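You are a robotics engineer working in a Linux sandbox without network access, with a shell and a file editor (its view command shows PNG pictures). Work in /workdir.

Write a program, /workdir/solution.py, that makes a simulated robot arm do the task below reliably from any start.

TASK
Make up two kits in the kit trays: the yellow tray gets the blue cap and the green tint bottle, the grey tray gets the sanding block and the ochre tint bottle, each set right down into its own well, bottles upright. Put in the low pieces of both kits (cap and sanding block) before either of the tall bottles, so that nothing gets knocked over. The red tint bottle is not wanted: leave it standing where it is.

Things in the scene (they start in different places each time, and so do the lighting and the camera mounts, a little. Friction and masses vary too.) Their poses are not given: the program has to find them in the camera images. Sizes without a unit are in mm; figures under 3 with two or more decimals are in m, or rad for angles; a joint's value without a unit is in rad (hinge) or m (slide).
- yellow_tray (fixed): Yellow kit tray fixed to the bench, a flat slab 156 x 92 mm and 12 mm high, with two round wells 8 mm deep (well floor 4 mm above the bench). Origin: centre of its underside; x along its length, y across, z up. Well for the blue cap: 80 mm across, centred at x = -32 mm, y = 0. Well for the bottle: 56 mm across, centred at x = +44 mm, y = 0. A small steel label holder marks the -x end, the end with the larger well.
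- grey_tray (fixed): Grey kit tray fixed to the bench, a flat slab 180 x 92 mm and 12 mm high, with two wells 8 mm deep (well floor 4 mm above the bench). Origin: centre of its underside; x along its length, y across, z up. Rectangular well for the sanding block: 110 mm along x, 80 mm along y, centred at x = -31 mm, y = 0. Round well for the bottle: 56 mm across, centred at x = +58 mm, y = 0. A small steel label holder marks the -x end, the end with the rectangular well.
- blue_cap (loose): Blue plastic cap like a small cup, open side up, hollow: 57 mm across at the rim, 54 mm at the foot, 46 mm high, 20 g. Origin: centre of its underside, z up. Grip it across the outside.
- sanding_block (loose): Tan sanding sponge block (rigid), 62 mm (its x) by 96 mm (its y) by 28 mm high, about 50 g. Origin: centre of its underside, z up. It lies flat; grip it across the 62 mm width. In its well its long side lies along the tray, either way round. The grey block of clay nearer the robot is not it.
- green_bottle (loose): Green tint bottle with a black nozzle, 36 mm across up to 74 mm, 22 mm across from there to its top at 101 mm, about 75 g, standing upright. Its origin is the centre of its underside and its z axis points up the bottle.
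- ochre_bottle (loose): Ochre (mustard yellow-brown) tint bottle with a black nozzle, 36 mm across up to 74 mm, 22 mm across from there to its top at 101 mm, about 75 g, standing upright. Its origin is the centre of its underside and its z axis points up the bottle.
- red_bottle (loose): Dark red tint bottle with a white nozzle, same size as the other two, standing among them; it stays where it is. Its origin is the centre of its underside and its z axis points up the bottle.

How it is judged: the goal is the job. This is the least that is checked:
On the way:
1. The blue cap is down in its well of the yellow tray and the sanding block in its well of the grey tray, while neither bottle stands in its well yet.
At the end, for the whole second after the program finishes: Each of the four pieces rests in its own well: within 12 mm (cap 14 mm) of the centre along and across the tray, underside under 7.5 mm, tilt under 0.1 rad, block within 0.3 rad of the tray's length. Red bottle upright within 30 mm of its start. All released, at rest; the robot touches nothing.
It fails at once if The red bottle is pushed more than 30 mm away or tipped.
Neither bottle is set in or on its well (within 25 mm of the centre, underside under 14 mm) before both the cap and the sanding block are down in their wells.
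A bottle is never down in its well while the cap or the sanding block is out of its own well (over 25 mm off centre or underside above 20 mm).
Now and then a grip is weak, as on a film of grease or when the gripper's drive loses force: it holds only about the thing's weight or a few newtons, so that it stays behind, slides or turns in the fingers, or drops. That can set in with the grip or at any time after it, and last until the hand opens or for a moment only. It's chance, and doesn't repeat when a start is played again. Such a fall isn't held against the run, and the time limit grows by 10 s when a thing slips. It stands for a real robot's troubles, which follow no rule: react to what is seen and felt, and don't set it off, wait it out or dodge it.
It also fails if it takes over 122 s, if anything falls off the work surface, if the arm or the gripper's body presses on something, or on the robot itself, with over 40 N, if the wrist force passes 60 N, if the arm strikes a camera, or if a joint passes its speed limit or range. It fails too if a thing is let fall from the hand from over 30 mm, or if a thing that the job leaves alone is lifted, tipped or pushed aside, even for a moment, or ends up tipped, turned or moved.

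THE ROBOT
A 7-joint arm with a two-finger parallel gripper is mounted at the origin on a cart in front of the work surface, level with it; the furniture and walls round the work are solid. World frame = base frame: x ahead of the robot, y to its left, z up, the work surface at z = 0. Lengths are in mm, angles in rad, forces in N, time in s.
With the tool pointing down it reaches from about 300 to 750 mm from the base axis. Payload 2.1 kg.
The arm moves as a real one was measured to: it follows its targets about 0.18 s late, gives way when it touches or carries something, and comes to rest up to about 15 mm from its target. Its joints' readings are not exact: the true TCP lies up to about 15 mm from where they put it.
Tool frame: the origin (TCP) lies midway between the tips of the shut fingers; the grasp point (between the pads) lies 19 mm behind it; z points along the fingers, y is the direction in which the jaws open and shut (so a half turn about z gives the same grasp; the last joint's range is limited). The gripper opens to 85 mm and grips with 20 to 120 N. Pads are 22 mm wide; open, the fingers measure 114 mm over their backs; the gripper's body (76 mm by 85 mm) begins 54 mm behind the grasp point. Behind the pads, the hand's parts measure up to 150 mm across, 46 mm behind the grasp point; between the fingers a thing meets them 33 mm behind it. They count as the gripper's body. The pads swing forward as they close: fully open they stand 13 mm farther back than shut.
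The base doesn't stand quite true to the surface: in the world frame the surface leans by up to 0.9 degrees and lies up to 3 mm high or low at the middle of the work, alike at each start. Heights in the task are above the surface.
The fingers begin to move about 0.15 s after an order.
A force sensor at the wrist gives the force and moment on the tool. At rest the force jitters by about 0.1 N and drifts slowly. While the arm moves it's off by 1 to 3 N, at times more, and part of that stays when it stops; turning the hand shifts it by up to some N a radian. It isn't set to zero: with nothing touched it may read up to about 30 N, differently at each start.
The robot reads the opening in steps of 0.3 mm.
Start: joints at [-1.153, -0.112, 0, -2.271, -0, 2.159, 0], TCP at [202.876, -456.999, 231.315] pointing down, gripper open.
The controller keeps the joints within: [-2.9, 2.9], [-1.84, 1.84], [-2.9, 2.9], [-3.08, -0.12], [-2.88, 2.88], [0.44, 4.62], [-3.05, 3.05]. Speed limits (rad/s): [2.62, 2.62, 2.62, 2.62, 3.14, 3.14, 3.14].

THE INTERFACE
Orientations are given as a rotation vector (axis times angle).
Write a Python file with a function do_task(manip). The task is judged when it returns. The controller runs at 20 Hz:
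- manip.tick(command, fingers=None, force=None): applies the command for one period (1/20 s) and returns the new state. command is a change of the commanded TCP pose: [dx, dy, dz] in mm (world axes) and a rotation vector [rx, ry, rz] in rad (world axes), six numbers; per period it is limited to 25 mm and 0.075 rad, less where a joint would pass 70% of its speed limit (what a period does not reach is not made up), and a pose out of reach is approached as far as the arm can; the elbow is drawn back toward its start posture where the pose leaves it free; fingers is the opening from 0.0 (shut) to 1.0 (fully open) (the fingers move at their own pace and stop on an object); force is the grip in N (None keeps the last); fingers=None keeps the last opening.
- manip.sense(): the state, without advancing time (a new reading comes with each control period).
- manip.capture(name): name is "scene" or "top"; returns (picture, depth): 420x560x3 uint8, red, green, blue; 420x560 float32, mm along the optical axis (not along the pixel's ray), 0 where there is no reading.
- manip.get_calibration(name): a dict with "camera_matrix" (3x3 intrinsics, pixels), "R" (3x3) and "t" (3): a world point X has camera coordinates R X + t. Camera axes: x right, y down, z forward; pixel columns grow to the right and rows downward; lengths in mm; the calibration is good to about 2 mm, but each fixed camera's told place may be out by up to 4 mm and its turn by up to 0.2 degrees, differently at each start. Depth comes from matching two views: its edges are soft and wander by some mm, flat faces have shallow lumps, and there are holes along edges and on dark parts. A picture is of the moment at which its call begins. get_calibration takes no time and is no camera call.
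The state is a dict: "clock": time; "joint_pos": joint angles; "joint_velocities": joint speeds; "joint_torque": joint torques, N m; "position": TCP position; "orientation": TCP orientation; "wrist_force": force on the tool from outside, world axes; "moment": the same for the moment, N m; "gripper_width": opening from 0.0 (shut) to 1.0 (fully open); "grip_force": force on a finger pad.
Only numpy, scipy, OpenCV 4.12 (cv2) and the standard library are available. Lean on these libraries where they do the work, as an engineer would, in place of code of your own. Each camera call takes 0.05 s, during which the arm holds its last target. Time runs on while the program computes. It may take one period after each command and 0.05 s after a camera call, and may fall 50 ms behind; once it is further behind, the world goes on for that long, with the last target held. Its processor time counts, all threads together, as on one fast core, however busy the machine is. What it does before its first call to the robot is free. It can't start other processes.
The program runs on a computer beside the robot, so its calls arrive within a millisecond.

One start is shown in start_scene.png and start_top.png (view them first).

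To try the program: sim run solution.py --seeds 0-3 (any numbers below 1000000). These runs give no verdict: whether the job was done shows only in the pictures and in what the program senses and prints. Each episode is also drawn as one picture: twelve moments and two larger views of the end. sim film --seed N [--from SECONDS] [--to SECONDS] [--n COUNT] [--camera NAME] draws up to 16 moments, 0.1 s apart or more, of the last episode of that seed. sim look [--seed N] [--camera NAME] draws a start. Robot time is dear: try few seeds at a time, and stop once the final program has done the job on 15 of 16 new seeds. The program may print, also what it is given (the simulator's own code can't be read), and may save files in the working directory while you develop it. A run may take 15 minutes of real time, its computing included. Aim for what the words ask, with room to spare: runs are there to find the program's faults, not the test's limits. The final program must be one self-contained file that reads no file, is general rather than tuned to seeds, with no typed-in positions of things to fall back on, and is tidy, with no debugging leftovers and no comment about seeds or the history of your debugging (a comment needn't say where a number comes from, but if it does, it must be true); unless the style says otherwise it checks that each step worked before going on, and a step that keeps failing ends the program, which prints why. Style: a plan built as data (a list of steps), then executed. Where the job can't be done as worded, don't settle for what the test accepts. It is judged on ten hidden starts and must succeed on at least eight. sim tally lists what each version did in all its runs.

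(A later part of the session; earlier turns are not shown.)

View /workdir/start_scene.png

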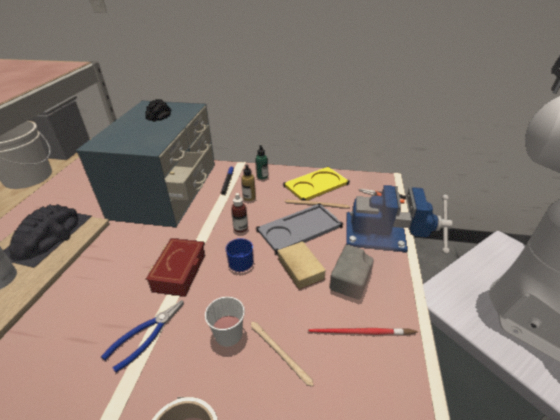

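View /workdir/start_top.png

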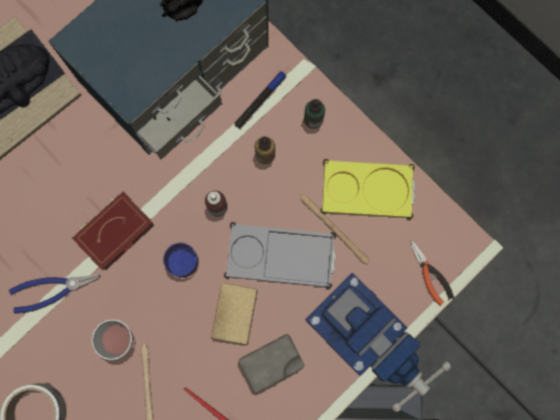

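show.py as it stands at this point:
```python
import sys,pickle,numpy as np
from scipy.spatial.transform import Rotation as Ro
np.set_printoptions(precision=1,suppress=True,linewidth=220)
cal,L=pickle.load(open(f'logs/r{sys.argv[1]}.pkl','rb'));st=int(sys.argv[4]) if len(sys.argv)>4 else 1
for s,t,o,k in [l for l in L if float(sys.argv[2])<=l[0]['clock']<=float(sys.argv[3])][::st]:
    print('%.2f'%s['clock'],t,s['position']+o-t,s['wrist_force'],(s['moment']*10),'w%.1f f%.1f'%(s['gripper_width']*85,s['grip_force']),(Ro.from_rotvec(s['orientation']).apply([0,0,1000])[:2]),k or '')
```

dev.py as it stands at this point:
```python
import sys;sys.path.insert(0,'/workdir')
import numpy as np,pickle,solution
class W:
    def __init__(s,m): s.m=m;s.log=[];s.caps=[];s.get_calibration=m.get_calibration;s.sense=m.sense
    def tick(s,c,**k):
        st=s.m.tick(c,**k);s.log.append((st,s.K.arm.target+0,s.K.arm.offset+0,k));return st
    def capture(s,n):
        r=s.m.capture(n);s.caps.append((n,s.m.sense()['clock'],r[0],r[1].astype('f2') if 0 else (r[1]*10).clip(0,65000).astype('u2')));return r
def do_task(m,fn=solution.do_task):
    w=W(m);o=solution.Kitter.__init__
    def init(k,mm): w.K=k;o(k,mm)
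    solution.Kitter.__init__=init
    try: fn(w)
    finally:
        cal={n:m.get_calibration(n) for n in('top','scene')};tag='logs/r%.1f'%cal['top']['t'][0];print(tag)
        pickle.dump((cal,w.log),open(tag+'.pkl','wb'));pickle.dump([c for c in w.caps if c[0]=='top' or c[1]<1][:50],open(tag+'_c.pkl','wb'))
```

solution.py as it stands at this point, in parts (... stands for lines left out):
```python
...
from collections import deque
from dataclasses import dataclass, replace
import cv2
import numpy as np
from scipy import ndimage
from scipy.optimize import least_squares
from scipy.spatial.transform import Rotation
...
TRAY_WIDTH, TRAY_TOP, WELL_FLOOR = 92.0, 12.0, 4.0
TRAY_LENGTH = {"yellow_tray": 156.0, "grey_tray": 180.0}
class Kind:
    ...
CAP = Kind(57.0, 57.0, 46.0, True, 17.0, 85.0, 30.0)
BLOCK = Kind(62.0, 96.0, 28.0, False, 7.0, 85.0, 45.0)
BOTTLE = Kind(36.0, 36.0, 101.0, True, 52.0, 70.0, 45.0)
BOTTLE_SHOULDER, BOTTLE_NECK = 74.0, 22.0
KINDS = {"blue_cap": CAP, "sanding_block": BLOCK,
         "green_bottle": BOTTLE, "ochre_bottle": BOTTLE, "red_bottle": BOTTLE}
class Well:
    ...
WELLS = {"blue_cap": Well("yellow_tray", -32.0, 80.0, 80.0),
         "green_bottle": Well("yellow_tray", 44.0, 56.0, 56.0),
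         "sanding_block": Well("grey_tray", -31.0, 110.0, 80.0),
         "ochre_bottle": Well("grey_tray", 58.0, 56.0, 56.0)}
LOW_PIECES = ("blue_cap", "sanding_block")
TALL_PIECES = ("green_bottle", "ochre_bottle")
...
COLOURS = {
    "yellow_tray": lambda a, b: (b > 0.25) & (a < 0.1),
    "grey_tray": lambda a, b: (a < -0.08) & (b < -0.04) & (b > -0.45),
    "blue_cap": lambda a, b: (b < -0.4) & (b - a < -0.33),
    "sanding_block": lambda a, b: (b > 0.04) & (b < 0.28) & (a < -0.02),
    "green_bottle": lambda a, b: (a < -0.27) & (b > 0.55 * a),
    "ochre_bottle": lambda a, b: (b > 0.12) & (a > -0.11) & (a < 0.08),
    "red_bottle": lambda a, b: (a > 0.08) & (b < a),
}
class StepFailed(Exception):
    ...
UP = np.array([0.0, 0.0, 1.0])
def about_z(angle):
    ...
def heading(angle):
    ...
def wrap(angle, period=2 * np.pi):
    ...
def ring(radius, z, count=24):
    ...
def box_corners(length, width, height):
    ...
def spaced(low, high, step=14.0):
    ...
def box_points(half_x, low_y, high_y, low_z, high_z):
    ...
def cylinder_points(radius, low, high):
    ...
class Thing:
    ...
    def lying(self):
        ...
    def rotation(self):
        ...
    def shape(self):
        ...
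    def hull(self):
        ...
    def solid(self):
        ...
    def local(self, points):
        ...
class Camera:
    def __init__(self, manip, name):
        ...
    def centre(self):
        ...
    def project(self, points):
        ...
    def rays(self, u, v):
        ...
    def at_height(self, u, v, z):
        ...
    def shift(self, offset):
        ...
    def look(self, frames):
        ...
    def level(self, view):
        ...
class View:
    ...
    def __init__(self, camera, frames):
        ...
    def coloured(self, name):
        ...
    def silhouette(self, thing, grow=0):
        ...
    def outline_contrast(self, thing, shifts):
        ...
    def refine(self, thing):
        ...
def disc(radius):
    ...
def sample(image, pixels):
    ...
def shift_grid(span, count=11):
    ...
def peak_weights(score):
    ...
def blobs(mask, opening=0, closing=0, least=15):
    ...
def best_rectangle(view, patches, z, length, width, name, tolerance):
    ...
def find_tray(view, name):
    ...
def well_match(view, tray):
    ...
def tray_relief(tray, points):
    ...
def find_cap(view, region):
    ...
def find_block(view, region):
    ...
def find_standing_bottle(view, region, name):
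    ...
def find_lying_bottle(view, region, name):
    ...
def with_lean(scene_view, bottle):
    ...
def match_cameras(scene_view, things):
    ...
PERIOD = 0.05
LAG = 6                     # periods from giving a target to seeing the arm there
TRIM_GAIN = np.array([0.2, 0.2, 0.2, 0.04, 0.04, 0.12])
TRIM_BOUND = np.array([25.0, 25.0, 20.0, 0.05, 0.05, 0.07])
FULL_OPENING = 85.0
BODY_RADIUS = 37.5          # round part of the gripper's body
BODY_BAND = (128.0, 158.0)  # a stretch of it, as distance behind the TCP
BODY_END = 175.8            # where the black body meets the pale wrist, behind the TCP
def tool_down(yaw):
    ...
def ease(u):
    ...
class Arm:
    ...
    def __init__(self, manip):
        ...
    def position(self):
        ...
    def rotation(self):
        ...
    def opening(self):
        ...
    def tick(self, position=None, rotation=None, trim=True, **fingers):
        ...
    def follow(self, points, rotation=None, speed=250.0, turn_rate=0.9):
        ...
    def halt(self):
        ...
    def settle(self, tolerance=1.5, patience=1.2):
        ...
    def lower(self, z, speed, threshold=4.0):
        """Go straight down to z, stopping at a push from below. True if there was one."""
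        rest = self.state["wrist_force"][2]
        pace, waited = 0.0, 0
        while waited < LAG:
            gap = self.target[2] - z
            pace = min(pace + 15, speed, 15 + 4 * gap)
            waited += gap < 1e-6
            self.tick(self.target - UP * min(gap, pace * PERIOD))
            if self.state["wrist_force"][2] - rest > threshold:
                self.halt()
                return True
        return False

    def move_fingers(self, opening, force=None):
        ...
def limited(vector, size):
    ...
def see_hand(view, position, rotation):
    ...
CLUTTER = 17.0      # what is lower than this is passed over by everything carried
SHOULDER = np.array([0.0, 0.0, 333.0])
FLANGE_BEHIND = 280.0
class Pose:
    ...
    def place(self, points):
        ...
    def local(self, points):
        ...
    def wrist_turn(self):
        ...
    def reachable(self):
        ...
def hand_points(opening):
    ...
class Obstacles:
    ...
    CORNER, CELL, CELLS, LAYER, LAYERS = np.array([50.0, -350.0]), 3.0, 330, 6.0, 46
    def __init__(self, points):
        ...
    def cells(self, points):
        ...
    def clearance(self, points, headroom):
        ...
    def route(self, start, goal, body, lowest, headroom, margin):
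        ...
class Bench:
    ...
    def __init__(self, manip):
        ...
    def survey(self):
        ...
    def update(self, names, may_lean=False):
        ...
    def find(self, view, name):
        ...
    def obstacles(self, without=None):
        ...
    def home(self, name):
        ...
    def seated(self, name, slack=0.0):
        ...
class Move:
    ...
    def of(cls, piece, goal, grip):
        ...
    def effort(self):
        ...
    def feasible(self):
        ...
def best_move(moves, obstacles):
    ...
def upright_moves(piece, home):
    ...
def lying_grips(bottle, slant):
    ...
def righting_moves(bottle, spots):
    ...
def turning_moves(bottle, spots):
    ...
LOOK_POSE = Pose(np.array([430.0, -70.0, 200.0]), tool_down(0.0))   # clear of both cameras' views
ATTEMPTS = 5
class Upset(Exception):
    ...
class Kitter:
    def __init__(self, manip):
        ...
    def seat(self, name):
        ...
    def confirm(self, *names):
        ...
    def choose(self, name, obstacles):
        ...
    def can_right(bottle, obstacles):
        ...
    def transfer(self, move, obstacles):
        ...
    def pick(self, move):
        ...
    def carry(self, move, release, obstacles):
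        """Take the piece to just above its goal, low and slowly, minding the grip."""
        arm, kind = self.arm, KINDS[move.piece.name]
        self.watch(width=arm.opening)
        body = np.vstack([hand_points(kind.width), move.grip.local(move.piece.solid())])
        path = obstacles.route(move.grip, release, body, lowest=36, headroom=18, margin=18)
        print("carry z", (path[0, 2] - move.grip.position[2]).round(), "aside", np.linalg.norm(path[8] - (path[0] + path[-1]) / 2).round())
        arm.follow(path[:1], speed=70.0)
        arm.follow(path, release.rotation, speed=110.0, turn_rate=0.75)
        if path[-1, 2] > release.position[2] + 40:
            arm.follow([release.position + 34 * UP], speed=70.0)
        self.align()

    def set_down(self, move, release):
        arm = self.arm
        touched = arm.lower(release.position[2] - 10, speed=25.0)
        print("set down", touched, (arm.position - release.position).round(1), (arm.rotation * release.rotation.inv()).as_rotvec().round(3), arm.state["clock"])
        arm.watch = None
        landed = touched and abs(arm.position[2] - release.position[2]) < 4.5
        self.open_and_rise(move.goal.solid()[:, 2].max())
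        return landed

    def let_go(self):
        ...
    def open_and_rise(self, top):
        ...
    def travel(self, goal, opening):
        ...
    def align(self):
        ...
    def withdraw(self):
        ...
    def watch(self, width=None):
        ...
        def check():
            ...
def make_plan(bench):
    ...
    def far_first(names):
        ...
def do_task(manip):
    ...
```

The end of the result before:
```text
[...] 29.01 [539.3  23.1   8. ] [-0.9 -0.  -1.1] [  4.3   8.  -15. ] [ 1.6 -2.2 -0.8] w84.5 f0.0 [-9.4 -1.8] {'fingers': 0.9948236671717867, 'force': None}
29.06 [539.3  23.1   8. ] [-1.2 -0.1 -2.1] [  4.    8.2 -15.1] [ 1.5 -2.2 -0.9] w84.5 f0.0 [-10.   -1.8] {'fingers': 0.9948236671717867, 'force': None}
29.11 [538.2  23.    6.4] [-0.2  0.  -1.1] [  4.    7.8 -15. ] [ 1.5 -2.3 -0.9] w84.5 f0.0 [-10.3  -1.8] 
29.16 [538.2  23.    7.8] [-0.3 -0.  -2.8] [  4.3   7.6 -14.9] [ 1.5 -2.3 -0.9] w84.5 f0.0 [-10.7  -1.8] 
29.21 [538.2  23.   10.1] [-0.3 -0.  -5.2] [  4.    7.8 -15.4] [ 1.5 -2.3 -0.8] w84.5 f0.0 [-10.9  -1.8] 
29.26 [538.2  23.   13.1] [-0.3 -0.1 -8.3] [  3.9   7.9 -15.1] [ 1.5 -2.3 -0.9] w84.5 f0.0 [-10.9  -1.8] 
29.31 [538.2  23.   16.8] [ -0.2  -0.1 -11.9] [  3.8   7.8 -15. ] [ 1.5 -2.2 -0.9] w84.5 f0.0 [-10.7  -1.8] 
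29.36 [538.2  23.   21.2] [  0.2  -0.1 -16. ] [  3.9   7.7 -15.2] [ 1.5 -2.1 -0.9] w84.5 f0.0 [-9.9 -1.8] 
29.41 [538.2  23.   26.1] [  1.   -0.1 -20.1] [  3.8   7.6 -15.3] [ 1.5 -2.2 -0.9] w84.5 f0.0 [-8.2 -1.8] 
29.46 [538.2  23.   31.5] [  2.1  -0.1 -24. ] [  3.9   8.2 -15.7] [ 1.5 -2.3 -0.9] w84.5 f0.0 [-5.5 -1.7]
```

```bash
cd /workdir; cat > ed.py <<'E'
s=open('/workdir/solution.py').read()
def rep(o,n):
    global s
    assert s.count(o)==1,(s.count(o),o)
    s=s.replace(o,n)
def between(a,b,n):
    global s
    i=s.index(a);j=s.index(b,i);s=s[:i]+n+s[j:]
def save(): open('/workdir/solution.py','w').write(s)
E
python3 - <<'E'
exec(open('ed.py').read())
rep('''            arm.follow([release.position + 34 * UP], speed=70.0)
        self.align()
''','''            arm.follow([release.position + 34 * UP], speed=70.0)
''')
rep('''        touched = arm.lower(release.position[2] - 10, speed=25.0)
''','''        touched = arm.lower(release.position[2] + 14, speed=35.0)
        if not touched:
            self.align()
            touched = arm.lower(release.position[2] - 10, speed=18.0)
''')
rep("> 28:","> 35:")
rep("pace = min(pace + 15, speed, 15 + 4 * gap)","pace = min(pace + 15, speed, 18 + 5 * gap)")
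save()
s=open('dev.py').read()
s=s.replace("    try: fn(w)","""    K=solution.Kitter;rec=[];mf=solution.Arm.move_fingers;tr=K.transfer;up=solution.Bench.update
    def mf2(a,o,f=None):
        b=(a.position,a.rotation.as_rotvec(),a.offset);mf(a,o,f);rec.append(('fingers',o,b,(a.position,a.rotation.as_rotvec(),a.offset)))
    def tr2(k,mv,ob): rec.append(('move',mv.piece.name,mv.piece.position,mv.piece.yaw,mv.goal.position));return tr(k,mv,ob)
    def up2(b,names,**k):
        up(b,names,**k)
        if len(names)==1: rec.append(('seen',b.pieces[names[0]].position,b.pieces[names[0]].yaw))
    solution.Arm.move_fingers=mf2;K.transfer=tr2;solution.Bench.update=up2
    try: fn(w)""").replace("        pickle.dump((cal","        pickle.dump(rec,open(tag+'_m.pkl','wb'));pickle.dump((cal")
open('dev.py','w').write(s)
E
sim run dev.py --seeds 2-5 | grep -v -e 'grip err' -e gripped -e 'carry z' -e confirm
```

```text
seed 2: ran (65.36 s, 1.26 s of it while the program computed)
  peaks (forces smoothed over 0.04 s; joint_speed as a share of its limit): {'wrist_N': 10.72, 'joint_speed': 0.41}
  printed:
    align [-3.5  3.9 -1.5] 5.3583
    align [-3.8  6.8 -4. ] 13.2583
    set down True [-2.3  0.  -2. ] [0.    0.001 0.   ] 15.5583
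    seated? sanding_block [4.5 4.3 0. ] -0.014 0.0
    19.7 s, done: seat sanding_block
    align [-4.9  4.3 -3.5] 23.1667
    align [-3.9  4.6 -2.5] 29.4167
    set down True [ 0.   0.2 -1.1] [ 0.002 -0.    -0.   ] 30.8167
    seated? blue_cap [1.7 2.5 0. ] -1.462 0.0
    35.0 s, done: seat blue_cap
    seated? blue_cap [1.7 2.5 0. ] -1.462 0.0
    seated? sanding_block [4.5 4.3 0. ] -0.015 0.0
    align [-3.4  7.3 -6. ] 37.9
    align [-3.   6.  -4.5] 44.45
    set down True [ 0.7  0.1 -0. ] [-0.    -0.002  0.002] 46.45
    seated? ochre_bottle [ 3.2 -1.7  0. ] -1.47 0.0
    50.0 s, done: seat ochre_bottle
    align [-3.5  7.6 -5.5] 52.6333
    align [-3.9  4.7 -3.5] 58.2833
    set down True [0.1 0.2 0.7] [0.002 0.    0.001] 60.1833
    seated? green_bottle [5.3 1.  0. ] -1.462 0.0
    63.8 s, done: seat green_bottle
    seated? blue_cap [2.  2.5 0. ] -1.462 0.0
    seated? sanding_block [4.4 4.3 0. ] -0.015 0.0
    seated? green_bottle [5.3 0.9 0. ] -1.462 0.0
    seated? ochre_bottle [ 3.2 -1.8  0. ] -1.47 0.0
    logs/r244.2
seed 3: ran (67.28 s, 1.18 s of it while the program computed)
  peaks (forces smoothed over 0.04 s; joint_speed as a share of its limit): {'wrist_N': 6.92, 'joint_speed': 0.41}
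  printed:
    align [-2.4  2.  -2. ] 5.1667
    align [-2.   4.5 -6. ] 13.3667
    set down True [-1.7  0.7 -4. ] [ 0.009 -0.001 -0.001] 15.8167
    seated? blue_cap [ 3.2 -2.2  0. ] -1.49 0.0
    19.2 s, done: seat blue_cap
    align [-2.9  1.9 -4. ] 22.7417
    align [-2.1  2.  -4. ] 29.2917
    set down True [ 0.   0.2 -1.5] [0.003 0.    0.004] 30.4917
    seated? sanding_block [3.2 1.9 0. ] 0.002 0.0
    34.7 s, done: seat sanding_block
    seated? blue_cap [ 3.1 -2.2  0. ] -1.49 0.0
    seated? sanding_block [3.2 1.9 0. ] 0.002 0.0
    align [-1.4  6.7 -7.4] 37.525
    align [-2.5  3.3 -4.4] 45.075
    set down True [-0.1  0.1  1.2] [ 0.003  0.001 -0.   ] 46.825
    seated? ochre_bottle [ 0.6 -3.   0. ] 1.55 0.0
    50.5 s, done: seat ochre_bottle
    align [-0.8  5.8 -8.4] 53.1333
    align [-1.7  3.8 -5.9] 59.8833
    set down True [ 0.6 -0.1  0.3] [-0.001 -0.001  0.004] 62.0833
    seated? green_bottle [1.6 0.1 0. ] -1.49 0.0
    65.7 s, done: seat green_bottle
    seated? blue_cap [ 3.1 -2.2  0. ] -1.49 0.0
    seated? sanding_block [3.2 1.9 0. ] 0.002 0.0
    seated? green_bottle [1.6 0.2 0. ] -1.49 0.0
    seated? ochre_bottle [ 0.6 -3.   0. ] 1.55 0.0
    logs/r237.6
seed 4: ran (67.01 s, 1.16 s of it while the program computed)
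  peaks (forces smoothed over 0.04 s; joint_speed as a share of its limit): {'wrist_N': 9.04, 'joint_speed': 0.42}
  printed:
    align [-3.5  0.9 -1.5] 5.3167
    align [-3.7  3.  -6. ] 13.3167
    set down True [-2.2  0.2 -4. ] [0.002 0.001 0.   ] 15.7167
    seated? sanding_block [3.6 4.8 0. ] -0.018 0.0
    19.8 s, done: seat sanding_block
    align [-4.7  1.7 -3.5] 23.25
    align [-4.   2.3 -3. ] 29.75
    set down True [ 0.2  0.3 -1.9] [ 0.003 -0.    -0.001] 31.35
    seated? blue_cap [ 1.3 -0.5  0. ] -1.489 0.0
    35.0 s, done: seat blue_cap
    seated? blue_cap [ 1.3 -0.5  0. ] -1.489 0.0
    seated? sanding_block [3.6 4.8 0. ] -0.018 0.0
    align [-1.9  5.3 -7.5] 37.8667
    align [-4.1  2.1 -3.5] 45.6667
    set down True [0.7 0.4 2. ] [ 0.    -0.001  0.001] 47.5167
    seated? green_bottle [ 2.6 -0.5  0. ] -1.489 0.0
    51.2 s, done: seat green_bottle
    align [-3.2  4.2 -7. ] 53.8917
    align [-2.   4.5 -6. ] 60.3917
    set down True [ 0.7  0.3 -0.4] [-0.001 -0.002  0.   ] 61.9917
    seated? ochre_bottle [ 0.2 -0.6  0. ] -1.466 0.0
    65.5 s, done: seat ochre_bottle
    seated? blue_cap [ 1.3 -0.5  0. ] -1.489 0.0
    seated? sanding_block [3.6 4.8 0. ] -0.018 0.0
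    seated? green_bottle [ 2.6 -0.5  0. ] -1.489 0.0
    seated? ochre_bottle [ 0.2 -0.5  0. ] -1.466 0.0
    logs/r235.8
seed 5: ran (64.66 s, 1.26 s of it while the program computed)
  peaks (forces smoothed over 0.04 s; joint_speed as a share of its limit): {'wrist_N': 7.57, 'joint_speed': 0.4}
  printed:
    align [-0.6  1.9 -2.5] 5.225
    align [ 1.3  4.2 -6. ] 13.425
    set down True [-2.3  0.4 -3.7] [ 0.009 -0.    -0.002] 15.875
    seated? blue_cap [ 0.8 -0.2  0. ] -1.458 0.0
    19.4 s, done: seat blue_cap
    align [-1.5  1.5 -4.5] 23.0333
    align [ 1.   4.3 -3.5] 29.4333
    set down True [-0.2  0.2 -0.8] [ 0.002 -0.     0.   ] 30.8333
    seated? sanding_block [-2.3  2.7  0. ] -0.011 0.0
    35.0 s, done: seat sanding_block
    seated? blue_cap [ 0.8 -0.3  0. ] -1.458 0.0
    seated? sanding_block [-2.3  2.7  0. ] -0.01 0.0
    align [-1.1  4.3 -7. ] 37.8167
    align [ 0.3  5.5 -5.5] 43.9667
    set down True [-0.3  0.   0.1] [-0.001 -0.001  0.   ] 45.2667
    seated? green_bottle [0.5 0.8 0. ] -1.458 0.0
    48.8 s, done: seat green_bottle
    align [ 0.6  4.7 -7. ] 51.5
    align [ 0.4  2.8 -5.5] 57.15
    set down True [ 0.7  0.5 -0.1] [ 0.002 -0.001 -0.   ] 59.4
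    seated? ochre_bottle [ 1.2 -3.3  0. ] -1.516 0.0
    63.1 s, done: seat ochre_bottle
    seated? blue_cap [ 0.8 -0.2  0. ] -1.458 0.0
    seated? sanding_block [-2.3  2.7  0. ] -0.01 0.0
    seated? green_bottle [0.5 0.8 0. ] -1.458 0.0
    seated? ochre_bottle [ 1.2 -3.3  0. ] -1.516 0.0
    logs/r236.1
seed 2 drawn, picture: /workdir/pics/film_37_2.png
seed 3 drawn, picture: /workdir/pics/film_37_3.png
seed 4 drawn, picture: /workdir/pics/film_37_4.png
seed 5 drawn, picture: /workdir/pics/film_37_5.png
4 run
```

```bash
cd /workdir; cat > reg.py <<'E'
import pickle,glob,numpy as np
from scipy.spatial.transform import Rotation as Ro
np.set_printoptions(precision=1,suppress=True,linewidth=220)
A=[];Y=[];N=[]
for f in sorted(glob.glob('logs/*_m.pkl')):
    r=pickle.load(open(f,'rb'))
    for i in range(len(r)-3):
        if [x[0] for x in r[i:i+4]]!=['move','fingers','fingers','seen']: continue
        mv,g,o,s=r[i:i+4];Rg,Rr=Ro.from_rotvec(g[3][1]).as_matrix(),Ro.from_rotvec(o[2][1]).as_matrix()
        loc=Rg.T@(mv[2]-g[3][0]);y0=loc[1];loc[1]=0;pred=o[2][0]+Rr@loc;e=(s[1]-pred);et=Rr.T@e
        print(f[6:11],mv[1][:5],mv[2][:2],mv[4][:2],'yaw %.1f %.1f'%(np.arctan2(Rg[1,0],Rg[0,0]),np.arctan2(Rr[1,0],Rr[0,0])),'err',e[:2],'tool',et[:2],'pred-goal',(pred-mv[4]),'off',g[3][2],o[2][2])
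        A+=[np.r_[Rr[:2,0]-Rg[:2,0],0],np.r_[Rr[:2,1],1]];Y+=list(et[:2])
A=np.array(A);Y=np.array(Y);w=np.linalg.lstsq(A,Y,rcond=None)[0];print(w,np.sqrt((Y.reshape(-1,2)**2).mean(0)),(Y-A@w).reshape(-1,2).std(0))
E
python3 reg.py; python3 show.py 244.2 11.8 16 2
```

```text
235.8 sandi [334.2 309.9] [553.1  27.6] yaw -0.0 1.5 err [-2.2  3.9] tool [ 3.7 -2.6] pred-goal [-2.2  0.2 -4. ] off [-3.5  0.9 -1.5] [-3.7  3.  -6. ]
235.8 blue_ [415.3 393.5] [428.4 175.1] yaw 0.8 0.8 err [0.5 0.9] tool [ 1.  -0.3] pred-goal [ 0.1  0.3 -1.9] off [-4.7  1.7 -3.5] [-4.   2.3 -3. ]
235.8 green [686.  150.3] [434.6 250.8] yaw 1.0 1.0 err [-0.1  2. ] tool [ 1.7 -1.1] pred-goal [0.9 0.6 2. ] off [-1.9  5.3 -7.5] [-4.1  2.1 -3.5]
235.8 ochre [606.1 239.5] [562.5 116.1] yaw 0.3 0.3 err [-0.4 -0.2] tool [-0.5  0. ] pred-goal [ 1.   0.3 -0.4] off [-3.2  4.2 -7. ] [-2.   4.5 -6. ]
236.1 blue_ [343.1 308.5] [555.7  33.7] yaw 0.5 0.5 err [2.7 0.2] tool [2.4 1.1] pred-goal [-2.4  0.6 -3.8] off [-0.6  1.9 -2.5] [ 1.3  4.2 -6. ]
236.1 sandi [429.  388.5] [423.5 176.6] yaw -0.0 1.5 err [-2.6 -2.4] tool [-2.5 -2.5] pred-goal [-0.2  0.2 -0.8] off [-1.5  1.5 -4.5] [ 1.   4.3 -3.5]
236.1 green [599.8 243.5] [564.2 109.2] yaw 1.0 1.0 err [-0.5  0.4] tool [ 0.  -0.6] pred-goal [-0.2  0.2  0.1] off [-1.1  4.3 -7. ] [ 0.3  5.5 -5.5]
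236.1 ochre [529.1 315.1] [428.3 265.4] yaw 0.5 0.5 err [2.5 0.4] tool [2.4 0.9] pred-goal [ 0.8  0.7 -0.1] off [ 0.6  4.7 -7. ] [ 0.4  2.8 -5.5]
237.6 blue_ [332.2 305.2] [539.8  23.6] yaw 0.5 0.5 err [4.1 2.1] tool [4.7 0.2] pred-goal [-1.7  0.8 -4. ] off [-2.4  2.  -2. ] [-2.   4.5 -6. ]
237.6 sandi [407.8 384.4] [423.9 178.1] yaw -0.0 1.6 err [-2.  3.] tool [ 3.1 -1.9] pred-goal [ 0.   0.2 -1.5] off [-2.9  1.9 -4. ] [-2.1  2.  -4. ]
237.6 ochre [608.8 236.4] [422.  267.1] yaw 0.5 0.5 err [3.  0.3] tool [2.8 1.2] pred-goal [-0.   0.3  1.2] off [-1.4  6.7 -7.4] [-2.5  3.3 -4.4]
237.6 green [685.7 161.3] [546.   99.4] yaw 1.0 1.1 err [-0.6  1.8] tool [ 1.3 -1.4] pred-goal [ 0.6 -0.2  0.3] off [-0.8  5.8 -8.4] [-1.7  3.8 -5.9]
244.2 sandi [332.  301.9] [539.9  27.5] yaw -0.0 1.5 err [-1.6  4.9] tool [ 4.7 -2.1] pred-goal [-2.3 -0.  -2. ] off [-3.5  3.9 -1.5] [-3.8  6.8 -4. ]
244.2 blue_ [417.2 389.6] [427.6 185.8] yaw 1.6 1.6 err [-2.3  1.6] tool [ 1.6 -2.3] pred-goal [ 0.   0.3 -1.1] off [-4.9  4.3 -3.5] [-3.9  4.6 -2.5]
244.2 ochre [598.1 247.8] [548.8 116.1] yaw 0.3 0.3 err [1.1 2.9] tool [ 1.8 -2.5] pred-goal [ 0.9  0.1 -0. ] off [-3.4  7.3 -6. ] [-3.   6.  -4.5]
244.2 green [523.5 322.1] [435.8 261.3] yaw 1.0 1.0 err [-0.7  4.8] tool [ 3.9 -3. ] pred-goal [0.3 0.5 0.7] off [-3.5  7.6 -5.5] [-3.9  4.7 -3.5]
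[-2.9 -0.5  0.7] [2.7 1.8] [2.  1.1]
11.81 [530.8  40.9  43. ] [-16.6  18.3   1. ] [ -0.3  -3.6 -12.9] [ 0.6  2.3 -0.4] w60.6 f51.3 [ 3.1 -8. ] 
11.91 [534.7  35.8  43. ] [-13.8  15.9   0.5] [ -0.3  -3.2 -13.2] [ 0.4  2.4 -0.5] w60.6 f51.3 [ 2.2 -8. ] 
12.01 [537.6  32.   43. ] [-11.   13.5  -0.1] [ -0.5  -3.5 -13.2] [ 0.2  2.3 -0.6] w60.6 f51.3 [ 1.2 -7.6] 
12.11 [539.4  29.7  43. ] [-8.1 10.8 -0.5] [ -0.6  -3.  -13.9] [ 0.1  2.3 -0.5] w60.6 f51.3 [ 0.2 -7.1] 
12.21 [540.   28.9  43. ] [-5.2  7.7 -0.7] [  0.   -3.7 -13.7] [ 0.2  2.4 -0.5] w60.6 f51.3 [-0.6 -6.5] 
12.31 [540.   28.9  40.8] [-2.8  4.9  1.5] [ -0.1  -3.4 -13.5] [-0.   2.3 -0.5] w60.6 f51.3 [-1.3 -6.1] 
12.41 [540.   28.9  37.2] [-1.5  3.2  4.7] [ -0.6  -3.1 -13.2] [ 0.1  2.4 -0.5] w60.6 f51.3 [-1.4 -5.7] 
12.51 [540.   28.9  33.8] [-1.4  2.3  6.7] [ -0.2  -3.5 -13.3] [ 0.1  2.4 -0.4] w60.6 f51.3 [-3.4 -5.5] 
12.61 [540.   28.9  30.2] [-1.9  1.6  7.7] [ -0.7  -3.6 -13.7] [ 0.1  2.3 -0.5] w60.6 f51.3 [-7.3 -5.4] 
12.71 [540.   28.9  26.9] [-2.4  1.1  8.2] [ -0.6  -3.3 -13. ] [ 0.1  2.4 -0.5] w60.6 f51.3 [-11.5  -5.4] 
12.81 [540.   28.9  25.8] [-2.5  0.5  6.5] [ -0.8  -3.1 -13.1] [ 0.1  2.3 -0.5] w60.6 f51.3 [-15.4  -5.4] 
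12.91 [540.   28.9  25.8] [-1.9  0.2  3.9] [ -0.6  -3.2 -13.8] [ 0.2  2.3 -0.5] w60.6 f51.3 [-17.5  -5.5] 
13.01 [540.   28.9  25.8] [-0.9  0.   2.2] [ -0.5  -3.  -13.7] [ 0.   2.2 -0.5] w60.6 f51.3 [-17.6  -5.4] 
13.11 [540.   28.9  25.8] [0.1 0.1 1.2] [ -0.2  -3.3 -13.4] [ 0.1  2.2 -0.6] w60.6 f51.3 [-16.6  -5. ] 
13.31 [540.   28.9  25.8] [ 0.2  3.3 -2.6] [ -0.7  -3.  -13.5] [ 0.2  2.3 -0.6] w60.6 f51.3 [-14.8  -4.3] 
13.41 [540.   28.9  25.8] [ 0.5  2.8 -2.5] [ -0.8  -3.2 -13.6] [ 0.3  2.3 -0.6] w60.6 f51.3 [-14.2  -3.8] 
13.51 [540.   28.9  25.8] [ 0.9  1.4 -2.4] [ -0.7  -3.  -13.3] [ 0.1  2.3 -0.6] w60.6 f51.3 [-13.7  -3.3] 
13.61 [540.   28.9  25.8] [ 1.2  0.5 -2.3] [ -0.7  -3.4 -13.6] [-0.1  2.3 -0.4] w60.6 f51.3 [-12.9  -2.9] 
13.71 [540.   28.9  25.8] [ 1.4  0.5 -2.2] [ -0.5  -3.  -13.6] [ 0.1  2.4 -0.4] w60.6 f51.3 [-12.2  -2.6] 
13.81 [540.   28.9  25.8] [ 1.5  0.5 -2.2] [ -0.4  -2.9 -13.5] [ 0.1  2.4 -0.5] w60.6 f51.3 [-11.6  -2.3] 
13.91 [540.   28.9  25.8] [ 1.7  0.5 -2.1] [ -0.4  -3.  -13.7] [ 0.1  2.5 -0.5] w60.6 f51.3 [-11.1  -2. ] 
14.01 [540.   28.9  25.8] [ 1.8  0.3 -2.1] [ -0.5  -3.2 -13.8] [ 0.   2.4 -0.5] w60.6 f51.3 [-10.6  -1.7] 
14.11 [540.   28.9  25.8] [ 1.9  0.2 -2. ] [ -0.2  -3.  -13.7] [ 0.1  2.4 -0.5] w60.6 f51.3 [-10.2  -1.5] 
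14.21 [540.   28.9  25.8] [ 2.2  0.1 -1.7] [ -0.5  -3.  -13.8] [ 0.1  2.4 -0.5] w60.6 f51.3 [-9.5 -1.3] 
14.31 [540.   28.9  25.8] [ 2.5  0.  -1.1] [ -0.3  -2.8 -13.8] [ 0.1  2.5 -0.4] w60.6 f51.3 [-8.4 -1.1] 
14.41 [540.   28.9  25.8] [ 2.9  0.1 -0.4] [ -0.3  -3.1 -13.4] [ 0.1  2.3 -0.5] w60.6 f51.3 [-7.  -0.9] 
14.51 [540.   28.9  24.2] [3.2 0.1 1.8] [ -0.5  -3.1 -13.5] [ 0.1  2.4 -0.6] w60.6 f51.3 [-6.  -0.7] 
14.61 [540.   28.9  22.4] [3.2 0.1 3.6] [ -0.3  -3.  -13.4] [ 0.1  2.4 -0.4] w60.6 f51.3 [-6.  -0.5] 
14.71 [540.   28.9  20.6] [2.7 0.2 4.9] [ -0.2  -3.  -13.6] [ 0.1  2.3 -0.5] w60.6 f51.3 [-5.6 -0.3] 
14.81 [540.   28.9  18.8] [1.5 0.1 5.6] [ -0.7  -3.1 -13.6] [ 0.1  2.5 -0.5] w60.6 f51.3 [-5.2 -0.1] 
14.91 [540.   28.9  17. ] [0.1 0.1 6. ] [ -0.8  -3.1 -13.5] [ 0.1  2.5 -0.5] w60.6 f51.3 [-4.7 -0. ] 
15.01 [540.   28.9  15.2] [-1.1  0.1  6.6] [ -0.8  -3.  -13.3] [ 0.1  2.5 -0.5] w60.6 f51.3 [-3.9  0.1] 
15.11 [540.   28.9  13.4] [-1.8  0.   7.4] [ -1.2  -2.8 -13.4] [ 0.   2.5 -0.5] w60.6 f51.3 [-2.8  0.2] 
15.21 [540.   28.9  11.6] [-1.8  0.1  8.1] [ -0.6  -2.8 -13.4] [ 0.1  2.5 -0.5] w60.6 f51.3 [-1.6  0.2] 
15.31 [540.   28.9   9.8] [-1.7  0.   7.8] [ -0.5  -2.9 -13.2] [ 0.1  2.5 -0.5] w60.6 f51.3 [-0.8  0.3] 
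15.41 [540.   28.9   8. ] [-1.9  0.   6.6] [ -0.2  -3.1 -13. ] [ 0.1  2.5 -0.4] w60.6 f51.3 [-0.7  0.4] 
15.51 [540.   28.9   6.2] [-2.2 -0.   5.2] [ -1.   -2.6 -13.2] [ 0.   2.4 -0.5] w60.6 f51.3 [-0.7  0.4] 
15.61 [537.8  28.9   9.8] [ 0.2  0.2 -0.1] [-5.  -2.4 -5.5] [-0.7 12.9 -1.7] w60.8 f52.3 [0.  0.7] {'fingers': 0.9981374845019974, 'force': None}
15.71 [537.8  28.9   9.8] [0.3 0.1 0.1] [-3.7 -3.  -8.4] [-1.4 10.3 -1.6] w60.8 f51.9 [0.4 0.9] {'fingers': 0.9981374845019974, 'force': None}
15.81 [537.8  28.9   9.8] [0.4 0.  0.1] [ -0.8  -2.9 -13.1] [ 0.1  2.7 -0.5] w73.2 f0.0 [0.6 0.9] {'fingers': 0.9981374845019974, 'force': None}
15.91 [537.8  28.9   9.8] [ 0.3 -0.1  0.1] [ -0.8  -2.8 -12.8] [ 0.   2.6 -0.5] w84.5 f0.0 [0.6 0.9] {'fingers': 0.9981374845019974, 'force': None}
```

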